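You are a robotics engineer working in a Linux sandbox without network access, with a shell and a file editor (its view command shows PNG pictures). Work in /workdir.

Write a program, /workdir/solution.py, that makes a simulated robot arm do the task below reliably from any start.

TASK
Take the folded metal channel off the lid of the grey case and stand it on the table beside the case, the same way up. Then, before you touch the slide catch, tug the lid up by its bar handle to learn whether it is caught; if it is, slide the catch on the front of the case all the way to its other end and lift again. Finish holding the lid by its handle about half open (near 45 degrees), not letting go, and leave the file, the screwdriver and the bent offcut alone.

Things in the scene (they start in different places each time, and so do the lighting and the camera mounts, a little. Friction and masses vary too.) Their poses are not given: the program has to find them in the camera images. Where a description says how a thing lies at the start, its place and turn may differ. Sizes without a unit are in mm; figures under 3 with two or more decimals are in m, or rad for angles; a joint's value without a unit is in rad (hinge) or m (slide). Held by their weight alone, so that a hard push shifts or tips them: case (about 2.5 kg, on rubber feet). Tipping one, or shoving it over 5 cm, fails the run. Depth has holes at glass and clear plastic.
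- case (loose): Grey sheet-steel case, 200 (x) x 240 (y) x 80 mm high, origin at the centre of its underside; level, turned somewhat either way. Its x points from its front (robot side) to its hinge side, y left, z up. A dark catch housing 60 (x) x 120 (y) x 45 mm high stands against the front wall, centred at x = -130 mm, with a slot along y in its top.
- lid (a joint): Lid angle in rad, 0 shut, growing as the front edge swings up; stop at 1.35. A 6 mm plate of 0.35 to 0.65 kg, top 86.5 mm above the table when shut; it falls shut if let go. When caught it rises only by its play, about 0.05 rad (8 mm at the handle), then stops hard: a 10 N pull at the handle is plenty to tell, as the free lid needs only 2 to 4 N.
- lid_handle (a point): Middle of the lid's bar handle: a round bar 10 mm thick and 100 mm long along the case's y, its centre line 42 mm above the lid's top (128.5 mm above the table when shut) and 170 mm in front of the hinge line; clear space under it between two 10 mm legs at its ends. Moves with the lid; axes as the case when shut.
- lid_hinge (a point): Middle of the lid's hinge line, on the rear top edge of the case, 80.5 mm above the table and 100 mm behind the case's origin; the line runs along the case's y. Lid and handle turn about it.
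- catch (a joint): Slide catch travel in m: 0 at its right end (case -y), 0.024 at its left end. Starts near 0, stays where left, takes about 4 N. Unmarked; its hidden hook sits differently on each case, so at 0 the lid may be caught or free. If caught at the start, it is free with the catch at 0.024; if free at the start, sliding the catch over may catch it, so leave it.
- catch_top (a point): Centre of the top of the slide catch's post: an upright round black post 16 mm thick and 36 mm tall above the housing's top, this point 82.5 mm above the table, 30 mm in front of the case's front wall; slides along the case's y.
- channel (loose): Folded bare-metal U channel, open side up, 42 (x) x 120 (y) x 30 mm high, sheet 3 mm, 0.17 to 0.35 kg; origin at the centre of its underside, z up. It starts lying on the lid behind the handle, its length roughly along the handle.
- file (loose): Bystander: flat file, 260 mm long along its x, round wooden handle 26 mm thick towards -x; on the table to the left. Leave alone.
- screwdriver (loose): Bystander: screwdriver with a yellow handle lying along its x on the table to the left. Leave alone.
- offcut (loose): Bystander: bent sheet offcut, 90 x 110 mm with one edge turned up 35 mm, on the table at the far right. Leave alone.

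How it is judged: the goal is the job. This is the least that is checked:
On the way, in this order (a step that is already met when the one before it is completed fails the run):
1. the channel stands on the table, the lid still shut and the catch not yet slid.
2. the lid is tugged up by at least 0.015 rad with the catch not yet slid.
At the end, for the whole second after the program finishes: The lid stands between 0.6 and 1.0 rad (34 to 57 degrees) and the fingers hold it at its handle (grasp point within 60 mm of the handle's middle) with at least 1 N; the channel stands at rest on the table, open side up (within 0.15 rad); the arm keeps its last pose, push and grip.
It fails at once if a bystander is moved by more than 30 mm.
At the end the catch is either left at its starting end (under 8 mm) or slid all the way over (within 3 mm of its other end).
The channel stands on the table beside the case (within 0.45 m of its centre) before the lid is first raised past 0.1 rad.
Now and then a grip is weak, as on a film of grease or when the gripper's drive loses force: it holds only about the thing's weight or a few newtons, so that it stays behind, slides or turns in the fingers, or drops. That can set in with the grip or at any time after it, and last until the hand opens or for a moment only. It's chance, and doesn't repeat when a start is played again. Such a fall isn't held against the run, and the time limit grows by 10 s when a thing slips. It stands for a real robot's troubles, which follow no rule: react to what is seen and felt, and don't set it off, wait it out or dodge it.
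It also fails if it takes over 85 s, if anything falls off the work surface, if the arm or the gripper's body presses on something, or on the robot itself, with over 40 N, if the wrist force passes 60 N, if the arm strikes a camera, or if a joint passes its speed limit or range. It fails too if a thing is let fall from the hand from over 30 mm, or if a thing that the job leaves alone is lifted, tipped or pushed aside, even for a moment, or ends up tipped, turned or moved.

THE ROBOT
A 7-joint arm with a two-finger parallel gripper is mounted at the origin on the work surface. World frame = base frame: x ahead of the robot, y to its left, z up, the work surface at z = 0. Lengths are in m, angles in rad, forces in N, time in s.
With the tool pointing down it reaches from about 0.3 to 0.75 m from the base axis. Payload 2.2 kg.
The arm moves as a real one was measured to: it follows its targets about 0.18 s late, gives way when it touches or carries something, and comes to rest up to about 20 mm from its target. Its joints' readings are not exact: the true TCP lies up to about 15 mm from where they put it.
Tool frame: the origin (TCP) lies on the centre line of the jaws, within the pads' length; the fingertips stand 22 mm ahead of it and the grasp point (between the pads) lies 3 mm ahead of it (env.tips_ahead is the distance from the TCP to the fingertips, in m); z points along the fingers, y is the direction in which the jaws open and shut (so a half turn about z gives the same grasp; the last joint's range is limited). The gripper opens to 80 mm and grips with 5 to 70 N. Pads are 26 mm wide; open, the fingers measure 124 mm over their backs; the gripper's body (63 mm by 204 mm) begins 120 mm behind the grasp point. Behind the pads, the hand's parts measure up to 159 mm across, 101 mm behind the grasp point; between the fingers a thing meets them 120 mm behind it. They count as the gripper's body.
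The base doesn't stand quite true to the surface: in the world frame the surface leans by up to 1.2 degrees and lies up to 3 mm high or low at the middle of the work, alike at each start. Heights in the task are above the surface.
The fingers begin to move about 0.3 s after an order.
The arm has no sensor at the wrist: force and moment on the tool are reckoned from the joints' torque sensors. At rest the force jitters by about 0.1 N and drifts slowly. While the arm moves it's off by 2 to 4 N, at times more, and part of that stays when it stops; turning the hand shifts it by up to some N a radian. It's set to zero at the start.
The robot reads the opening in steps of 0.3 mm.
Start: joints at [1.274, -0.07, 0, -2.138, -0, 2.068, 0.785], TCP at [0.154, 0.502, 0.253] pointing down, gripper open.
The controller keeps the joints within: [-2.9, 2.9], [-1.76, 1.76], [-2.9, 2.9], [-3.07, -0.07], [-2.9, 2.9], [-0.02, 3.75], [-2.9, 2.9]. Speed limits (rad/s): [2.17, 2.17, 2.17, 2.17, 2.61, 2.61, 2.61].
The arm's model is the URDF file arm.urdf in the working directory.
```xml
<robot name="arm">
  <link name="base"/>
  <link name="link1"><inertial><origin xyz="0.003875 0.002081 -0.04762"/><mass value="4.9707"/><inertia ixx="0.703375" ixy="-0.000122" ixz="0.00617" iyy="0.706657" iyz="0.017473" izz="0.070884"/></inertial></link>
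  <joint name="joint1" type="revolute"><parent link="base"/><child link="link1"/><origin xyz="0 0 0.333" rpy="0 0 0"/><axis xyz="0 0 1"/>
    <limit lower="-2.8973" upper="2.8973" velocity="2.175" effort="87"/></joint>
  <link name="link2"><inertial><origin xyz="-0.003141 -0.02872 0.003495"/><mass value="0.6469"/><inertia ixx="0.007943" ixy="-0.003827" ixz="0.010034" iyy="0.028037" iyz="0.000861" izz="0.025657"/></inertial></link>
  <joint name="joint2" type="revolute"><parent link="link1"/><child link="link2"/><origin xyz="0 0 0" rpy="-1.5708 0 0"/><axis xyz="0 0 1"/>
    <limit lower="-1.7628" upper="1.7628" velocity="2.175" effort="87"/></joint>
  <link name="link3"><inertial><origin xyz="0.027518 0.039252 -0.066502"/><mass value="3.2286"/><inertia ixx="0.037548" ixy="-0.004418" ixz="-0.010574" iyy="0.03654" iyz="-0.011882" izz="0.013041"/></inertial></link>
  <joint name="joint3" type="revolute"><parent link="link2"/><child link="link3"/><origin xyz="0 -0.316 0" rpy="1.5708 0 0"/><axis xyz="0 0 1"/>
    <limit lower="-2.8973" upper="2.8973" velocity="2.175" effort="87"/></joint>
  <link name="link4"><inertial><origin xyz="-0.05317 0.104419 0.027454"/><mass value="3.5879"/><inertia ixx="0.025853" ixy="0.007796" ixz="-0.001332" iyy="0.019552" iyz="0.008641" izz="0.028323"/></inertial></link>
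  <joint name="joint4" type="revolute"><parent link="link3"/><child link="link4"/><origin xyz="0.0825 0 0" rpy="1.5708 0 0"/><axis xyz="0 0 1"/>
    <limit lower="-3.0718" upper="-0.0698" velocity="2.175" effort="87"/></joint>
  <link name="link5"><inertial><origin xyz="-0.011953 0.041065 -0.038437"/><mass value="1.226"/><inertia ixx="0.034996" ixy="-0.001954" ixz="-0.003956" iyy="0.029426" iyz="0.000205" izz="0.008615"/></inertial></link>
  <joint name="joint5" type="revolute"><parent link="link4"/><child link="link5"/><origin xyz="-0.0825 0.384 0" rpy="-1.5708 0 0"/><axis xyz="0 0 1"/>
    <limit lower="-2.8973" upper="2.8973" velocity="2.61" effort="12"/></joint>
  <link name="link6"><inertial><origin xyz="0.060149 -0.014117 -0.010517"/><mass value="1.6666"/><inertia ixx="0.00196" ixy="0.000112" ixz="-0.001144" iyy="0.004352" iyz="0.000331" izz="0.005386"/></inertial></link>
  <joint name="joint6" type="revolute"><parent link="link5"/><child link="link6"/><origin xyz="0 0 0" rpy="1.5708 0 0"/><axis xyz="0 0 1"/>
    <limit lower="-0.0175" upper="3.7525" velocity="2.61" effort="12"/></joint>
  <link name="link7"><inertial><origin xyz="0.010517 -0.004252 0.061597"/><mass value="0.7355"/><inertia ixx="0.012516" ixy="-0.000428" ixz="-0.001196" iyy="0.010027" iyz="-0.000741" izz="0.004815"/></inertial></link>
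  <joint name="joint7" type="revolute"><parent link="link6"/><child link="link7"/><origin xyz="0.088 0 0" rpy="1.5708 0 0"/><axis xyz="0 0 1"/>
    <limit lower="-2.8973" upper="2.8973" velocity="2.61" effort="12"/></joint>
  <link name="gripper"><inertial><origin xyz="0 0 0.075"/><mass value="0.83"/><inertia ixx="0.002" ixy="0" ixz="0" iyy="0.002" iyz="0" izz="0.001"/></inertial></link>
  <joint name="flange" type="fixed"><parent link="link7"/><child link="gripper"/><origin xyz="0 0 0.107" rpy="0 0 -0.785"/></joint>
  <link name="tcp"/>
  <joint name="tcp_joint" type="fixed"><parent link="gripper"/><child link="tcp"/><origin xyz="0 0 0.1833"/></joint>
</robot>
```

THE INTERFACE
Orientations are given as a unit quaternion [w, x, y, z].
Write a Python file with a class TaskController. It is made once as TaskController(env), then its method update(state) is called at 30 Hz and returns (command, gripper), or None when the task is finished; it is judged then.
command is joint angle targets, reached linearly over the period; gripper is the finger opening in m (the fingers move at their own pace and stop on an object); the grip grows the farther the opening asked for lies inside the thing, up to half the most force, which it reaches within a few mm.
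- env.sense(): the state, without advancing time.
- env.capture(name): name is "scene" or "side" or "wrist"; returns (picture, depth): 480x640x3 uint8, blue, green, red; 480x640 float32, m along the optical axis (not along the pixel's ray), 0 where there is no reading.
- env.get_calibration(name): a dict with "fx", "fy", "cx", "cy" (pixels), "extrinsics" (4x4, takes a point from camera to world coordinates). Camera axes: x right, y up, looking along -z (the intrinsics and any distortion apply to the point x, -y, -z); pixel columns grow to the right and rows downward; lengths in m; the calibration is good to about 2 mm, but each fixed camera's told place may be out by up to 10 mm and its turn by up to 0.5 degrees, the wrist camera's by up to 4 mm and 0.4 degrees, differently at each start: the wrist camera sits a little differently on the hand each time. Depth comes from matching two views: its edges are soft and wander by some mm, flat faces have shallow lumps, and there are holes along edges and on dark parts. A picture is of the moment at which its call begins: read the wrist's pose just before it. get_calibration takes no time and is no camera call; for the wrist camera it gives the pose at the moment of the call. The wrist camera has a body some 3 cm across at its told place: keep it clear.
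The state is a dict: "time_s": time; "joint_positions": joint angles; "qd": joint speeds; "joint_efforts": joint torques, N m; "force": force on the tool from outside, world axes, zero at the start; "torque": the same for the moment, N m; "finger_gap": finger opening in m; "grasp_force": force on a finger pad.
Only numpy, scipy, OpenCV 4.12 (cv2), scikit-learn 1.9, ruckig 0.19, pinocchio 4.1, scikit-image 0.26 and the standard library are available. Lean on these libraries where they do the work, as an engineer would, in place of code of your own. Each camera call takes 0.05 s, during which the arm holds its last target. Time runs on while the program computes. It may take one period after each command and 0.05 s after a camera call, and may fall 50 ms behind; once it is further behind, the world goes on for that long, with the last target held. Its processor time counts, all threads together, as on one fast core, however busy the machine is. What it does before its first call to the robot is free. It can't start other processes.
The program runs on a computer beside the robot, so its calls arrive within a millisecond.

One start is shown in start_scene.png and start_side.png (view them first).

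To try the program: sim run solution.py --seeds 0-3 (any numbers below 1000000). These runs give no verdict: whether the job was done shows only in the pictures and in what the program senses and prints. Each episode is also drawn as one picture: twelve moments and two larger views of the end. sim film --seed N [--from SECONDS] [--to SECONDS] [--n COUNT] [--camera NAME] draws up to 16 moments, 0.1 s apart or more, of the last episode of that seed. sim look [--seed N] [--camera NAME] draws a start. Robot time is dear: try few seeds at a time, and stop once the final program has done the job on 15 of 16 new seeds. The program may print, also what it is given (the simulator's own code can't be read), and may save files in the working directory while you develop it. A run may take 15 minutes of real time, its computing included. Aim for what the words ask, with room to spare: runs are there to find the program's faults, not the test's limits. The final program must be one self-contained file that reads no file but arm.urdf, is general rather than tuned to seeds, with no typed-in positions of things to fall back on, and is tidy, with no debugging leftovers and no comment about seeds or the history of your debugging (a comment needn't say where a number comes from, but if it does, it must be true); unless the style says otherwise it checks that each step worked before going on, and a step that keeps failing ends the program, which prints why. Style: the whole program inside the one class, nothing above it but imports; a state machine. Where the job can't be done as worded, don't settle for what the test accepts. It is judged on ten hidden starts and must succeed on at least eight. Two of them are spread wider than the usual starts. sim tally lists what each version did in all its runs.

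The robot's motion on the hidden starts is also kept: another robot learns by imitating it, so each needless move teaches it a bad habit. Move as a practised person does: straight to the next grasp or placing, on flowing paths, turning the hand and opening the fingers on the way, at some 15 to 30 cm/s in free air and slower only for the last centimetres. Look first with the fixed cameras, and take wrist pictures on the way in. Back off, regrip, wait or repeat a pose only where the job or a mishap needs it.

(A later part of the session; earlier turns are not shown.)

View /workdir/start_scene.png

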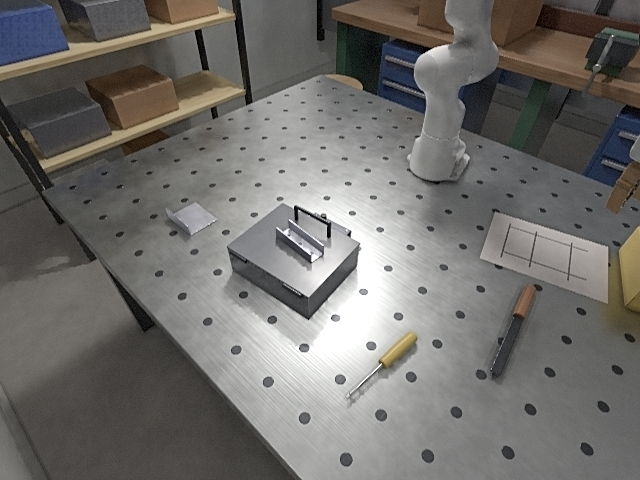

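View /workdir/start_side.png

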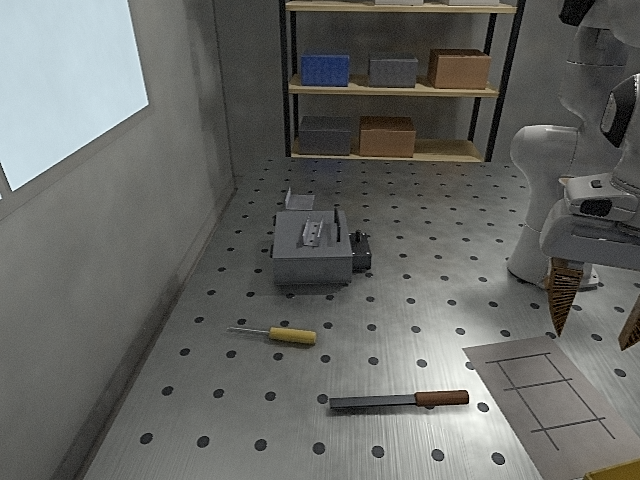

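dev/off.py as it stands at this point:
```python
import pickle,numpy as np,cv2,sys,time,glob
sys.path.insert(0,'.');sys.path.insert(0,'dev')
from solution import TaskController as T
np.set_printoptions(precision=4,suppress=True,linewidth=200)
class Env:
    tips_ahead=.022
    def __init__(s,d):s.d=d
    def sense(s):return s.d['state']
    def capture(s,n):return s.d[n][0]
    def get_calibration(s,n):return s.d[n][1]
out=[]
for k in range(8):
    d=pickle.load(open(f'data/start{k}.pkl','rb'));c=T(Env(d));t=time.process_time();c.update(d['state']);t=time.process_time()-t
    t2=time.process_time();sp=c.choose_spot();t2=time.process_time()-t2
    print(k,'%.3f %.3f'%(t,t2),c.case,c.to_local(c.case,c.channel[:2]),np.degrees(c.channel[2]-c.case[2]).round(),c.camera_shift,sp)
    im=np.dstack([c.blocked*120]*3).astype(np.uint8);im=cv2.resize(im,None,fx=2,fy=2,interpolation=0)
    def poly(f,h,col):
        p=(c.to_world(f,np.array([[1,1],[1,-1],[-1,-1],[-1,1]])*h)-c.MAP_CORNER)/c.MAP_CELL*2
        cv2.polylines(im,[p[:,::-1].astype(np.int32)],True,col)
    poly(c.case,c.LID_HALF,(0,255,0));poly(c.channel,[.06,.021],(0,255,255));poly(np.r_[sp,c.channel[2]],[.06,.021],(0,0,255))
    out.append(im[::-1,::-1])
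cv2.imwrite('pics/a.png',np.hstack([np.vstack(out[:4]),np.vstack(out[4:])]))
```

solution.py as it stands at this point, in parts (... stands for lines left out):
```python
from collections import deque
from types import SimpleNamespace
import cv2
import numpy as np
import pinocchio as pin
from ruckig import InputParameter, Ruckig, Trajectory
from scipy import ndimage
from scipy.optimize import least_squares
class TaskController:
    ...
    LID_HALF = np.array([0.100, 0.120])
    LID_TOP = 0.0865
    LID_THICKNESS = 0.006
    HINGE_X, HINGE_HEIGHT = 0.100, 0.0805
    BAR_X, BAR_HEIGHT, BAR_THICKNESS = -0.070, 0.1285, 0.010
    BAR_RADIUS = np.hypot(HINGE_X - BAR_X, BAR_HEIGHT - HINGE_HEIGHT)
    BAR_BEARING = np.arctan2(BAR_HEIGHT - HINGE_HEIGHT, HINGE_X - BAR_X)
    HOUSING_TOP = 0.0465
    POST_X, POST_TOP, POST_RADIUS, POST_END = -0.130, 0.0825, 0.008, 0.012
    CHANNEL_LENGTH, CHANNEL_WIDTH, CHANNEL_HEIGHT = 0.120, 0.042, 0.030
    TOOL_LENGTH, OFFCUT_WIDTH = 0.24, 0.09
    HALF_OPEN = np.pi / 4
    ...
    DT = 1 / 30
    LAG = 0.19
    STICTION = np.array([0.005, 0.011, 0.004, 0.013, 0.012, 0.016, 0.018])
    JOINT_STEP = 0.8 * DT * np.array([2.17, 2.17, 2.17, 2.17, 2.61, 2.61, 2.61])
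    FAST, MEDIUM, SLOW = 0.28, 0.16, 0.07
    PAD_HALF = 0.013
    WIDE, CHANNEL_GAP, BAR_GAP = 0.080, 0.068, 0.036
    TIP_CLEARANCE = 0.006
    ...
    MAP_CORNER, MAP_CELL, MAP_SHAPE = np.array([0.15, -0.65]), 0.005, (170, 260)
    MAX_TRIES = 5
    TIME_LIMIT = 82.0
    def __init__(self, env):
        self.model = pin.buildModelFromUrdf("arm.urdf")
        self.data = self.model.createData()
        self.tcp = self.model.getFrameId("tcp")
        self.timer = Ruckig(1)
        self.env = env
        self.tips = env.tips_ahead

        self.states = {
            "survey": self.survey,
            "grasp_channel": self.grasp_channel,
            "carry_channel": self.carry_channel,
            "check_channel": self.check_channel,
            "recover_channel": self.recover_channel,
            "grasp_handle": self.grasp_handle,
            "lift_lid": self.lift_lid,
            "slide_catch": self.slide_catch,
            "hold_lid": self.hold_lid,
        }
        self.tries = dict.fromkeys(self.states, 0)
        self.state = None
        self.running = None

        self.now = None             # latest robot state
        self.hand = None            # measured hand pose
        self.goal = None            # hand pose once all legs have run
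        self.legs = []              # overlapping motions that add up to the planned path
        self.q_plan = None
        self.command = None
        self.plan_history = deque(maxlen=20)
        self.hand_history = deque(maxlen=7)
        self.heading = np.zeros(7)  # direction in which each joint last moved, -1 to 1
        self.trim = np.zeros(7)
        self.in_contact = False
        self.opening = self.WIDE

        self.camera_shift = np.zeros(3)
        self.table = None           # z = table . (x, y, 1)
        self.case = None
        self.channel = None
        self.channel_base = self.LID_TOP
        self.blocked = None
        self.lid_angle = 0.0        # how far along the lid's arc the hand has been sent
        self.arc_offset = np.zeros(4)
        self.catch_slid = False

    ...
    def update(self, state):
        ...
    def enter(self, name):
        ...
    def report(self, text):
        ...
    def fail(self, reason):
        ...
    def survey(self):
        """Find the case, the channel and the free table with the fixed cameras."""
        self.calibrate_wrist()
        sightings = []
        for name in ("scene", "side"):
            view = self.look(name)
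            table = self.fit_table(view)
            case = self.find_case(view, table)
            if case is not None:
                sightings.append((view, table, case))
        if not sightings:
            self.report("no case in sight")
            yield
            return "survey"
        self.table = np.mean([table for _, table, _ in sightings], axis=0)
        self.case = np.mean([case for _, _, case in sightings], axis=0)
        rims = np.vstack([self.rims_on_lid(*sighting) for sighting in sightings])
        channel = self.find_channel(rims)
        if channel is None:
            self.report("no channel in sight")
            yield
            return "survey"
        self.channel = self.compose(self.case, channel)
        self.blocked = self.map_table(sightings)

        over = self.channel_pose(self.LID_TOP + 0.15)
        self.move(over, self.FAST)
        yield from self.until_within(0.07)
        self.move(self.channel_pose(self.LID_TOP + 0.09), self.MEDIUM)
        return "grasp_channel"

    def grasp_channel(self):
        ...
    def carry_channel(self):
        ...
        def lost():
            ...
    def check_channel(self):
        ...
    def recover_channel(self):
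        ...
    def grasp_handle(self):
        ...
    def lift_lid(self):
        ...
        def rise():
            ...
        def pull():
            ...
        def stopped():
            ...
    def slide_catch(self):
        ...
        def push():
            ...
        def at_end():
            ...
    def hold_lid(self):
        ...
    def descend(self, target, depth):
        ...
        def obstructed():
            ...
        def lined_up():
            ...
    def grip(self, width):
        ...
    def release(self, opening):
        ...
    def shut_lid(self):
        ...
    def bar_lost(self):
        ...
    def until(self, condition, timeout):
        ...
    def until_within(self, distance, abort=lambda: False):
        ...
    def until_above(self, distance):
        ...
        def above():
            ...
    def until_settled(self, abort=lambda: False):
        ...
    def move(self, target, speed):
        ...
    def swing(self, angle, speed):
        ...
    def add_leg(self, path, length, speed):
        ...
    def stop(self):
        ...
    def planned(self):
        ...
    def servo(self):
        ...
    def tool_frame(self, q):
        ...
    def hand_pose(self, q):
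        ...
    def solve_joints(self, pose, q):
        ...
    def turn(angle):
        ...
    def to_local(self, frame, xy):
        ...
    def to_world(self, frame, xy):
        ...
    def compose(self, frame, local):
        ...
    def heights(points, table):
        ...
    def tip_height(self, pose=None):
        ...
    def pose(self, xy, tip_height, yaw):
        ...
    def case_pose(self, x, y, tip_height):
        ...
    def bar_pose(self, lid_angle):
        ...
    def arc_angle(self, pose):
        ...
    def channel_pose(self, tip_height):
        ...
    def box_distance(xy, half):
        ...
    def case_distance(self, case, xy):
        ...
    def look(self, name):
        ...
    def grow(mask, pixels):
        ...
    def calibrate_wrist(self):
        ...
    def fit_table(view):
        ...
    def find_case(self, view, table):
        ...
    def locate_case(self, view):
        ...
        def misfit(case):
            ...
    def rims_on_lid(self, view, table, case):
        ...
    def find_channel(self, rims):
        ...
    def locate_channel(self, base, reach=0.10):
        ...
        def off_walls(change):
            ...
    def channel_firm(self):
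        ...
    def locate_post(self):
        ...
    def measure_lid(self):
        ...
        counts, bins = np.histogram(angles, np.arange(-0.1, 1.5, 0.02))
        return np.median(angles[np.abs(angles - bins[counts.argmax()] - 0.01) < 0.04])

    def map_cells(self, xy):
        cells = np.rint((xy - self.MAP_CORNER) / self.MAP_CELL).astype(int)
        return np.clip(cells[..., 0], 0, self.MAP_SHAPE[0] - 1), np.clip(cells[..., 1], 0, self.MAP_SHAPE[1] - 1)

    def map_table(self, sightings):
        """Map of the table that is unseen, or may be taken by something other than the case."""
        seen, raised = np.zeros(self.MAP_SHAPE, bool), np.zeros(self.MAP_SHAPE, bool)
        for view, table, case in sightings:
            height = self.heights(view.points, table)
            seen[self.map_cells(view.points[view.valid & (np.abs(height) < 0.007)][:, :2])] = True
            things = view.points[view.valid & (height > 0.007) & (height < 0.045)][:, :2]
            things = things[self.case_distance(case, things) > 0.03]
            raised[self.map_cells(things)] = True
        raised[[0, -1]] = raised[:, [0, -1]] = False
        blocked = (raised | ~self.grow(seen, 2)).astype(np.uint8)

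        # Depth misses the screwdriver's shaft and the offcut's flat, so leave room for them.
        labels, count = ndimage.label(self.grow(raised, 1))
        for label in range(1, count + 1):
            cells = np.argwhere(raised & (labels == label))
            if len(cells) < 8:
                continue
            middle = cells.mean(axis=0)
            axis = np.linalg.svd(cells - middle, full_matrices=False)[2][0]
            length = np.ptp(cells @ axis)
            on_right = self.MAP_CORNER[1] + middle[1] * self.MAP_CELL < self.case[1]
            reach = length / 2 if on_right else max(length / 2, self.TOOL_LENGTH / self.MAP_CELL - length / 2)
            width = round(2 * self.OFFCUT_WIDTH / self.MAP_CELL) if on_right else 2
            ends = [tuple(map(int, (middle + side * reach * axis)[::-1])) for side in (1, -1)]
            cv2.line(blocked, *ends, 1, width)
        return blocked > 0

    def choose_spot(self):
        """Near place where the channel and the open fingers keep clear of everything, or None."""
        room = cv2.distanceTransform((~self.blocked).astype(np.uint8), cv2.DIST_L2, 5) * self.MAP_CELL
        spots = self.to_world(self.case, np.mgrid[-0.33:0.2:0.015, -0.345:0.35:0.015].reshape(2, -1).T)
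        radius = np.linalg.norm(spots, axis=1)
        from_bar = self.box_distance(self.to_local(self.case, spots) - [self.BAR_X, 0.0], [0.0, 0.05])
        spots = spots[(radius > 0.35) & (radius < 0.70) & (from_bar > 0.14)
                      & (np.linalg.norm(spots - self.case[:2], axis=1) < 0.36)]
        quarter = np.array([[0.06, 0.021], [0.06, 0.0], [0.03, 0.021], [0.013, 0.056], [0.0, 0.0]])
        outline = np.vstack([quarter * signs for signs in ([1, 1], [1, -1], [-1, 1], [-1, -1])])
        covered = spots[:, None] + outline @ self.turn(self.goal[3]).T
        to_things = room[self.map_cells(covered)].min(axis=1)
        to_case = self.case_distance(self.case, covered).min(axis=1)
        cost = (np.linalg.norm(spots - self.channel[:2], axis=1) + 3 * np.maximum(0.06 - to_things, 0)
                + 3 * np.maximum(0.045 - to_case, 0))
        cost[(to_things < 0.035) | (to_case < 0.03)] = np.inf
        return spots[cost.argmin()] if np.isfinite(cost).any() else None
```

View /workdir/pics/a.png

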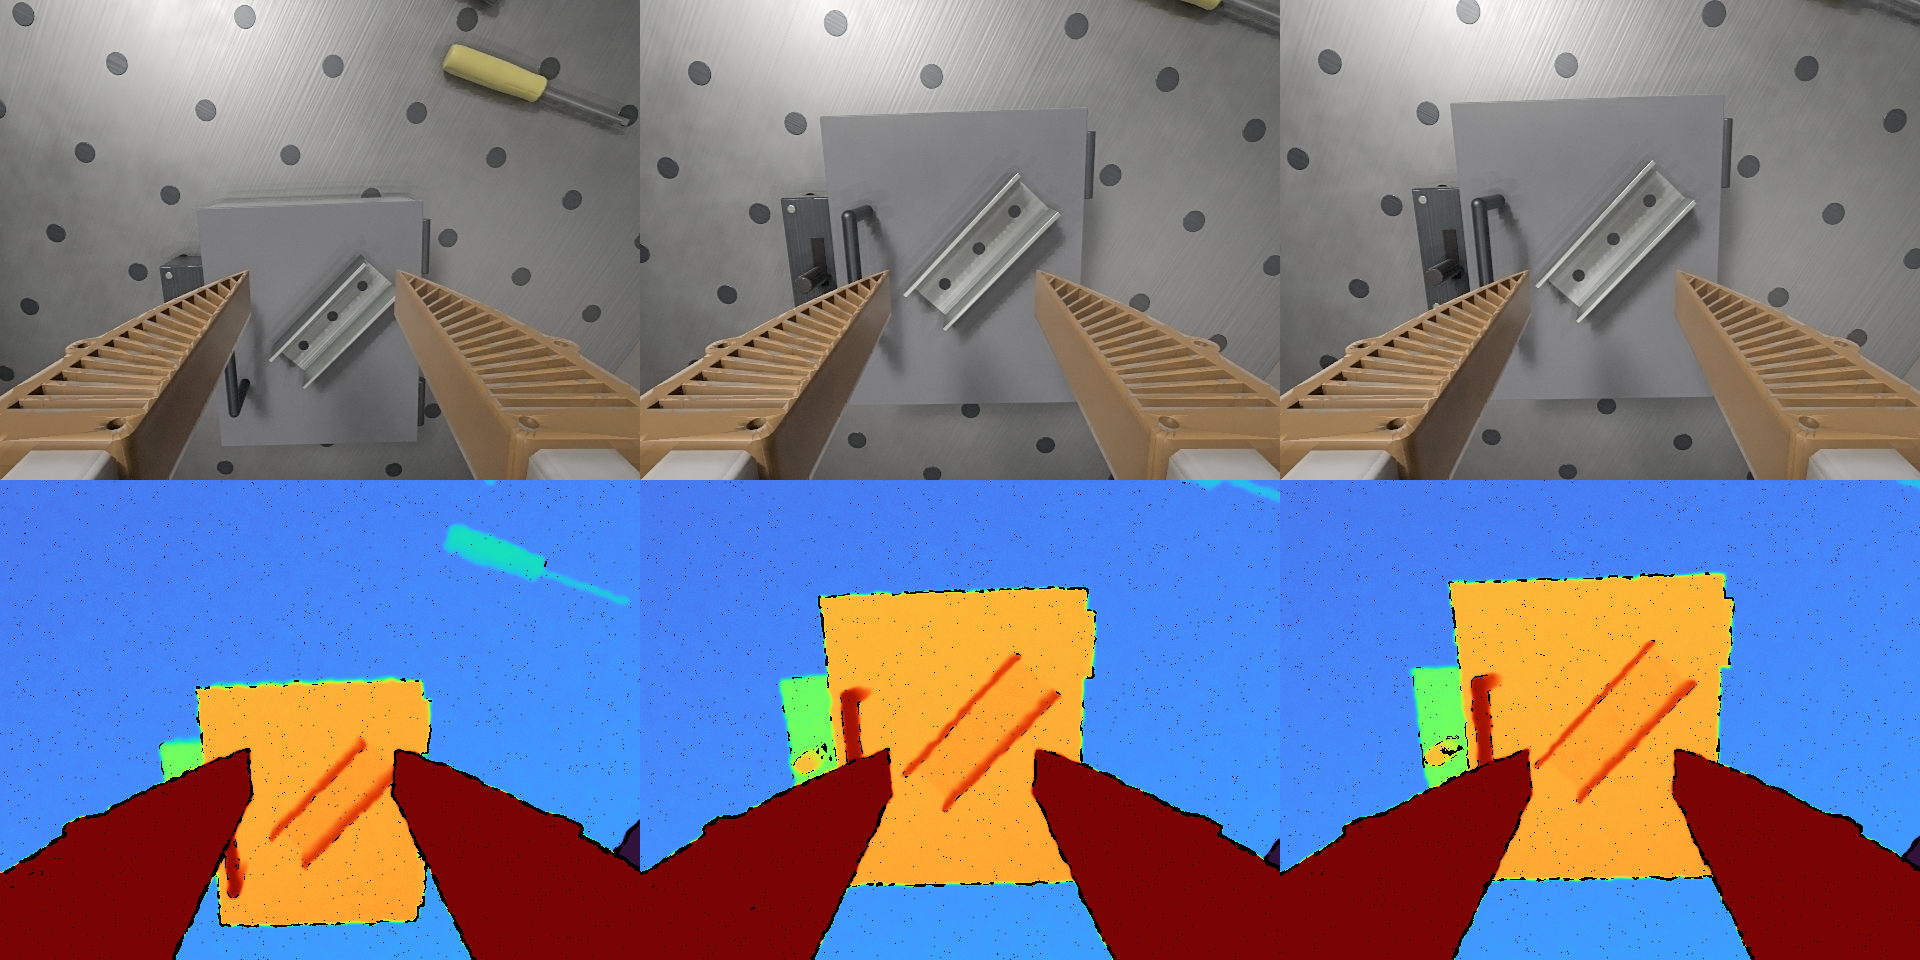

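```bash
cd /workdir; sed -i 's/;poly(np.r_\[sp,c.channel\[2\]\],\[.06,.021\],(0,0,255))/\n    if sp is not None: poly(np.r_[sp,c.channel[2]],[.06,.021],(0,0,255))/' dev/off.py; OMP_NUM_THREADS=1 OPENBLAS_NUM_THREADS=1 python dev/off.py
```

View /workdir/pics/a.png

```text
0 0.140 0.006 [ 0.5494 -0.1518 -0.0012] [0.0382 0.0045] 102.0 [-0.0001 -0.0004  0.    ] None
1 0.141 0.007 [0.5544 0.0117 0.5059] [0.0125 0.018 ] 42.0 [0.0016 0.0024 0.    ] None
2 0.148 0.005 [ 0.5954 -0.0043  0.1005] [0.0064 0.0156] 24.0 [ 0.0031 -0.0008  0.    ] None
3 0.142 0.005 [0.6087 0.0546 0.2101] [-0.009  -0.0415] 72.0 [ 0.0019 -0.0015  0.    ] [0.3365 0.1805]
4 0.329 0.006 [ 0.635   0.0402 -0.2077] [0.0394 0.0392] 114.0 [-0.001  -0.0003  0.    ] [0.3986 0.228 ]
5 0.905 0.005 [ 0.5798 -0.0667  0.1293] [0.0122 0.0401] 54.0 [ 0.0003 -0.0015  0.    ] [0.5656 0.1584]
6 0.600 0.006 [ 0.6148 -0.0205 -0.3861] [0.0306 0.0271] 54.0 [-0.0026 -0.0013  0.    ] None
7 1.070 0.006 [ 0.6113  0.0072 -0.6543] [-0.0104  0.0282] 90.0 [-0.0002  0.0008  0.    ] [0.386  0.2557]
```

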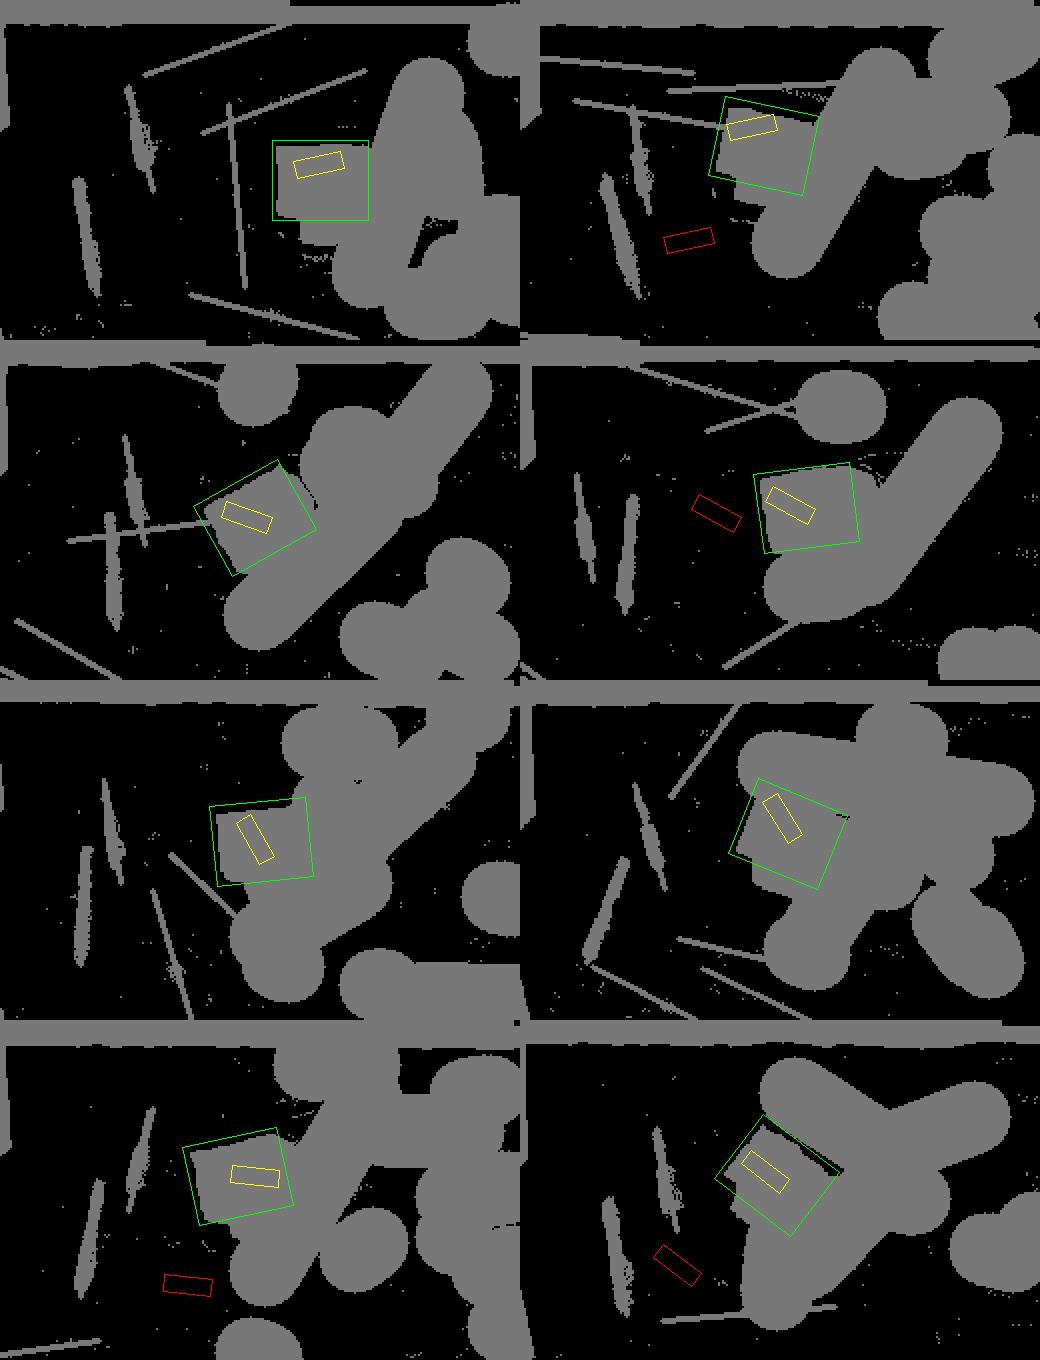

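```bash
cd /workdir; cat > dev/ed.py <<'E'
s=open('solution.py').read()
a=s.index('    def map_table(');b=s.index('    def choose_spot')
s=s[:a]+'''    def map_table(self, sightings):
        """Map of the table that is unseen, or may be taken by something other than the case."""
        seen, raised = np.zeros(self.MAP_SHAPE, bool), np.zeros(self.MAP_SHAPE, bool)
        for view, table, case in sightings:
            height = np.where(view.valid, self.heights(view.points, table), 0).astype(np.float32)
            near_case = self.grow(height > 0.04, 4)
            height = cv2.medianBlur(height, 3)
            seen[self.map_cells(view.points[view.valid & (np.abs(height) < 0.007)][:, :2])] = True
            labels = ndimage.label((height > 0.006) & ~near_case)[0]
            peaks = np.bincount(labels[height > 0.012], minlength=labels.max() + 1)
            things = view.points[view.valid & (labels > 0) & (peaks[labels] >= 6)][:, :2]
            raised[self.map_cells(things[self.case_distance(case, things) > 0.02])] = True
        raised[[0, -1]] = raised[:, [0, -1]] = False
        cells = np.indices(self.MAP_SHAPE).transpose(1, 2, 0) * self.MAP_CELL + self.MAP_CORNER
        seen |= self.case_distance(self.case, cells) < 0.0
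        blocked = (raised | ~self.grow(seen, 2)).astype(np.uint8)

'''+s[s.index("        # Depth misses the screw"):]
open('solution.py','w').write(s)
E
python dev/ed.py; OMP_NUM_THREADS=1 OPENBLAS_NUM_THREADS=1 python dev/off.py
```

View /workdir/pics/a.png

```text
0 0.158 0.007 [ 0.5494 -0.1518 -0.0012] [0.0382 0.0045] 102.0 [-0.0001 -0.0004  0.    ] [0.5947 0.0732]
1 0.146 0.007 [0.5544 0.0117 0.5059] [0.0125 0.018 ] 42.0 [0.0016 0.0024 0.    ] [0.406  0.1867]
2 0.143 0.006 [ 0.5954 -0.0043  0.1005] [0.0064 0.0156] 24.0 [ 0.0031 -0.0008  0.    ] [0.543  0.2165]
3 0.144 0.006 [0.6087 0.0546 0.2101] [-0.009  -0.0415] 72.0 [ 0.0019 -0.0015  0.    ] [ 0.3509 -0.0311]
4 0.150 0.006 [ 0.635   0.0402 -0.2077] [0.0394 0.0392] 114.0 [-0.001  -0.0003  0.    ] [0.4009 0.1662]
5 0.141 0.005 [ 0.5798 -0.0667  0.1293] [0.0122 0.0401] 54.0 [ 0.0003 -0.0015  0.    ] [0.5656 0.1584]
6 0.146 0.004 [ 0.6148 -0.0205 -0.3861] [0.0306 0.0271] 54.0 [-0.0026 -0.0013  0.    ] [0.6578 0.2049]
7 0.249 0.005 [ 0.6113  0.0072 -0.6543] [-0.0104  0.0282] 90.0 [-0.0002  0.0008  0.    ] [0.3788 0.1478]
```

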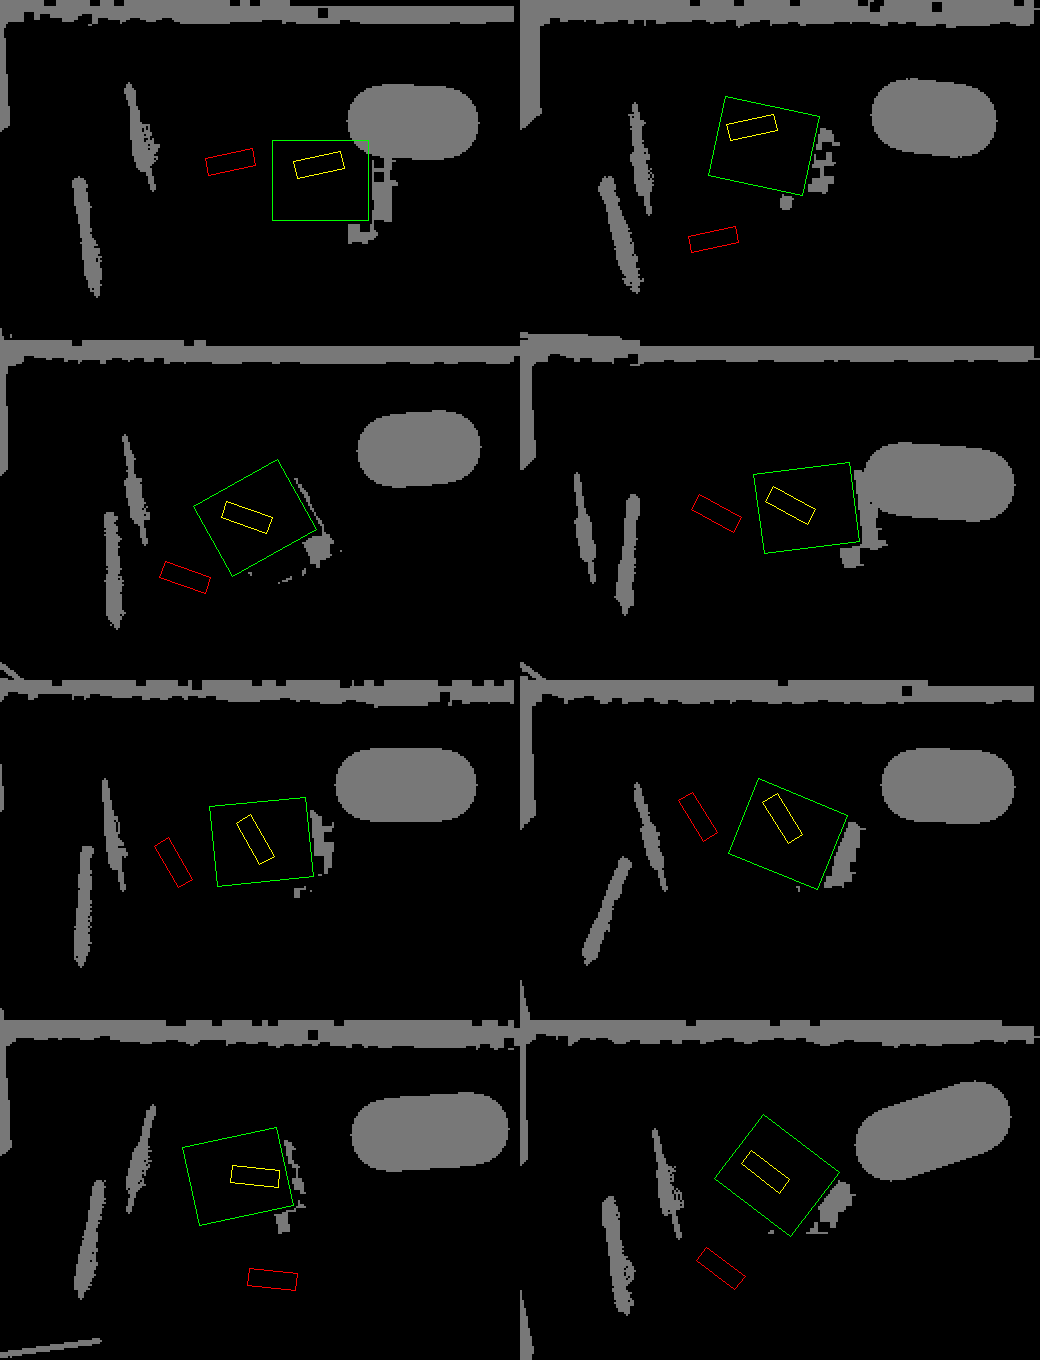

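```bash
cd /workdir; cat > dev/ed.py <<'E'
s=open('solution.py').read()
s=s.replace("""        self.blocked = self.map_table(sightings)
""","""        self.blocked, self.mapped_case = self.map_table(sightings), self.case
""").replace("""        self.blocked = None
""","""        self.blocked = None
        self.mapped_case = None     # where the case stands on that map
""").replace("room[self.map_cells(covered)]","room[self.map_cells(covered + (self.mapped_case - self.case)[:2])]")
s=s.replace("""        cost[(to_things""","""        cost[np.abs(self.to_local(self.case, spots)[:, 1]) < self.LID_HALF[1]] += 0.08
        cost[(to_things""")
open('solution.py','w').write(s)
E
python dev/ed.py
cat > dev/tail.py <<'E'

_Base=TaskController
class TaskController(_Base):
    def __init__(s,env):
        super().__init__(env);s.log=[];s.views=[]
    def look(s,name):
        v=super().look(name)
        if name=='wrist': s.views.append((s.now['time_s'],s.state,v,s.case,s.table,s.channel))
        return v
    def update(s,st):
        import pickle
        r=super().update(st)
        s.log.append(dict(st,state=s.state,hand=s.hand,plan=s.planned(),trim=s.trim.copy(),op=s.opening,qp=s.q_plan,con=s.in_contact))
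        if r is None:
            n='%d'%(abs(s.mapped_case[0]*1e7)%1e5);print('LOG',n)
            pickle.dump((s.log,s.views),open('/workdir/data/log%s.pkl'%n,'wb'))
        return r
E
cat > dev/show.py <<'E'
import pickle,numpy as np,sys
np.set_printoptions(precision=1,suppress=True,linewidth=200,floatmode='fixed')
L,V=pickle.load(open('data/log%s.pkl'%sys.argv[1],'rb'))
a,b,k=float(sys.argv[2]),float(sys.argv[3]),int(sys.argv[4])
for i in range(1,len(L),k):
    l=L[i]
    if a<=l['time_s']<=b:
        v=np.linalg.norm(l['hand'][:3]-L[i-1]['hand'][:3])/(l['time_s']-L[i-1]['time_s'])
        print('%.2f %-13s'%(l['time_s'],l['state'][:13]),l['plan'][:3]*1e3,(l['hand']-l['plan'])*1e3,'v%3.0f'%(v*1e3),l['force'],'%.0f %.1f %.0f'%(l['op']*1e3,l['finger_gap']*1e3,l['grasp_force']),int(l['con']))
E
cat solution.py dev/tail.py > dev/t.py; sim run dev/t.py --seeds 1-2
```

```text
seed 1: ran (15.2 s)
  peaks (forces smoothed over 0.04 s; joint_speed as a share of its limit): {'wrist_N': 7.73, 'joint_speed': 0.6}
  printed:
      2.8 s  grasp_channel: DBG channel [0.0139 0.0168] 46 len 0.1220 floor 0.0033 moved [ 0.006 -0.002 -0.031] case [0.5625 0.0113 0.5112] shift [0.0016 0.0025 0.    ]
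      5.0 s  carry_channel: DBG rim 152 -0.0007
      5.0 s  carry_channel: DBG rim 174 -0.0008
      8.6 s  check_channel: DBG channel [-0.0369  0.2239] 46 len 0.1232 floor 0.0027 moved [ 0.004  0.001 -0.001] case [0.5625 0.0113 0.5112] shift [0.0016 0.0025 0.    ]
      8.6 s  check_channel: the channel stands on the table
     12.1 s  lift_lid: pull 1.5 N, hand up 17 mm, lid at 0.094 rad
     13.8 s  hold_lid: lid at 0.755 0.755 rad, slid 0.0005, grip 35 N
     13.8 s  hold_lid: done
    LOG 45759
seed 2: ran (23.67 s)
  peaks (forces smoothed over 0.04 s; joint_speed as a share of its limit): {'wrist_N': 14.71, 'joint_speed': 0.68}
  printed:
      3.0 s  grasp_channel: DBG channel [0.0038 0.0116] 28 len 0.1223 floor 0.0036 moved [ 0.006 -0.015  0.076] case [ 0.6025 -0.0147  0.0835] shift [ 0.0031 -0.0009  0.    ]
      5.1 s  carry_channel: DBG rim 142 -0.0016
      5.1 s  carry_channel: DBG rim 180 -0.0017
      8.2 s  check_channel: DBG channel [-0.0128  0.2211] 28 len 0.1214 floor 0.0028 moved [ 0.003  0.001 -0.003] case [ 0.6025 -0.0147  0.0835] shift [ 0.0031 -0.0009  0.    ]
      8.2 s  check_channel: the channel stands on the table
     11.7 s  lift_lid: pull 20.1 N, hand up 9 mm, lid at 0.055 rad
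     11.7 s  lift_lid: the lid is caught
     16.8 s  slide_catch: push 8.9 N, post at 0.01056366690252871 (start -0.0486)
     20.5 s  lift_lid: pull 2.0 N, hand up 15 mm, lid at 0.090 rad
     22.3 s  hold_lid: lid at 0.744 0.744 rad, slid 0.0018, grip 35 N
     22.3 s  hold_lid: done
    LOG 56032
seed 1 drawn, picture: /workdir/pics/film_11_1.png
seed 2 drawn, picture: /workdir/pics/film_11_2.png
2 run
```

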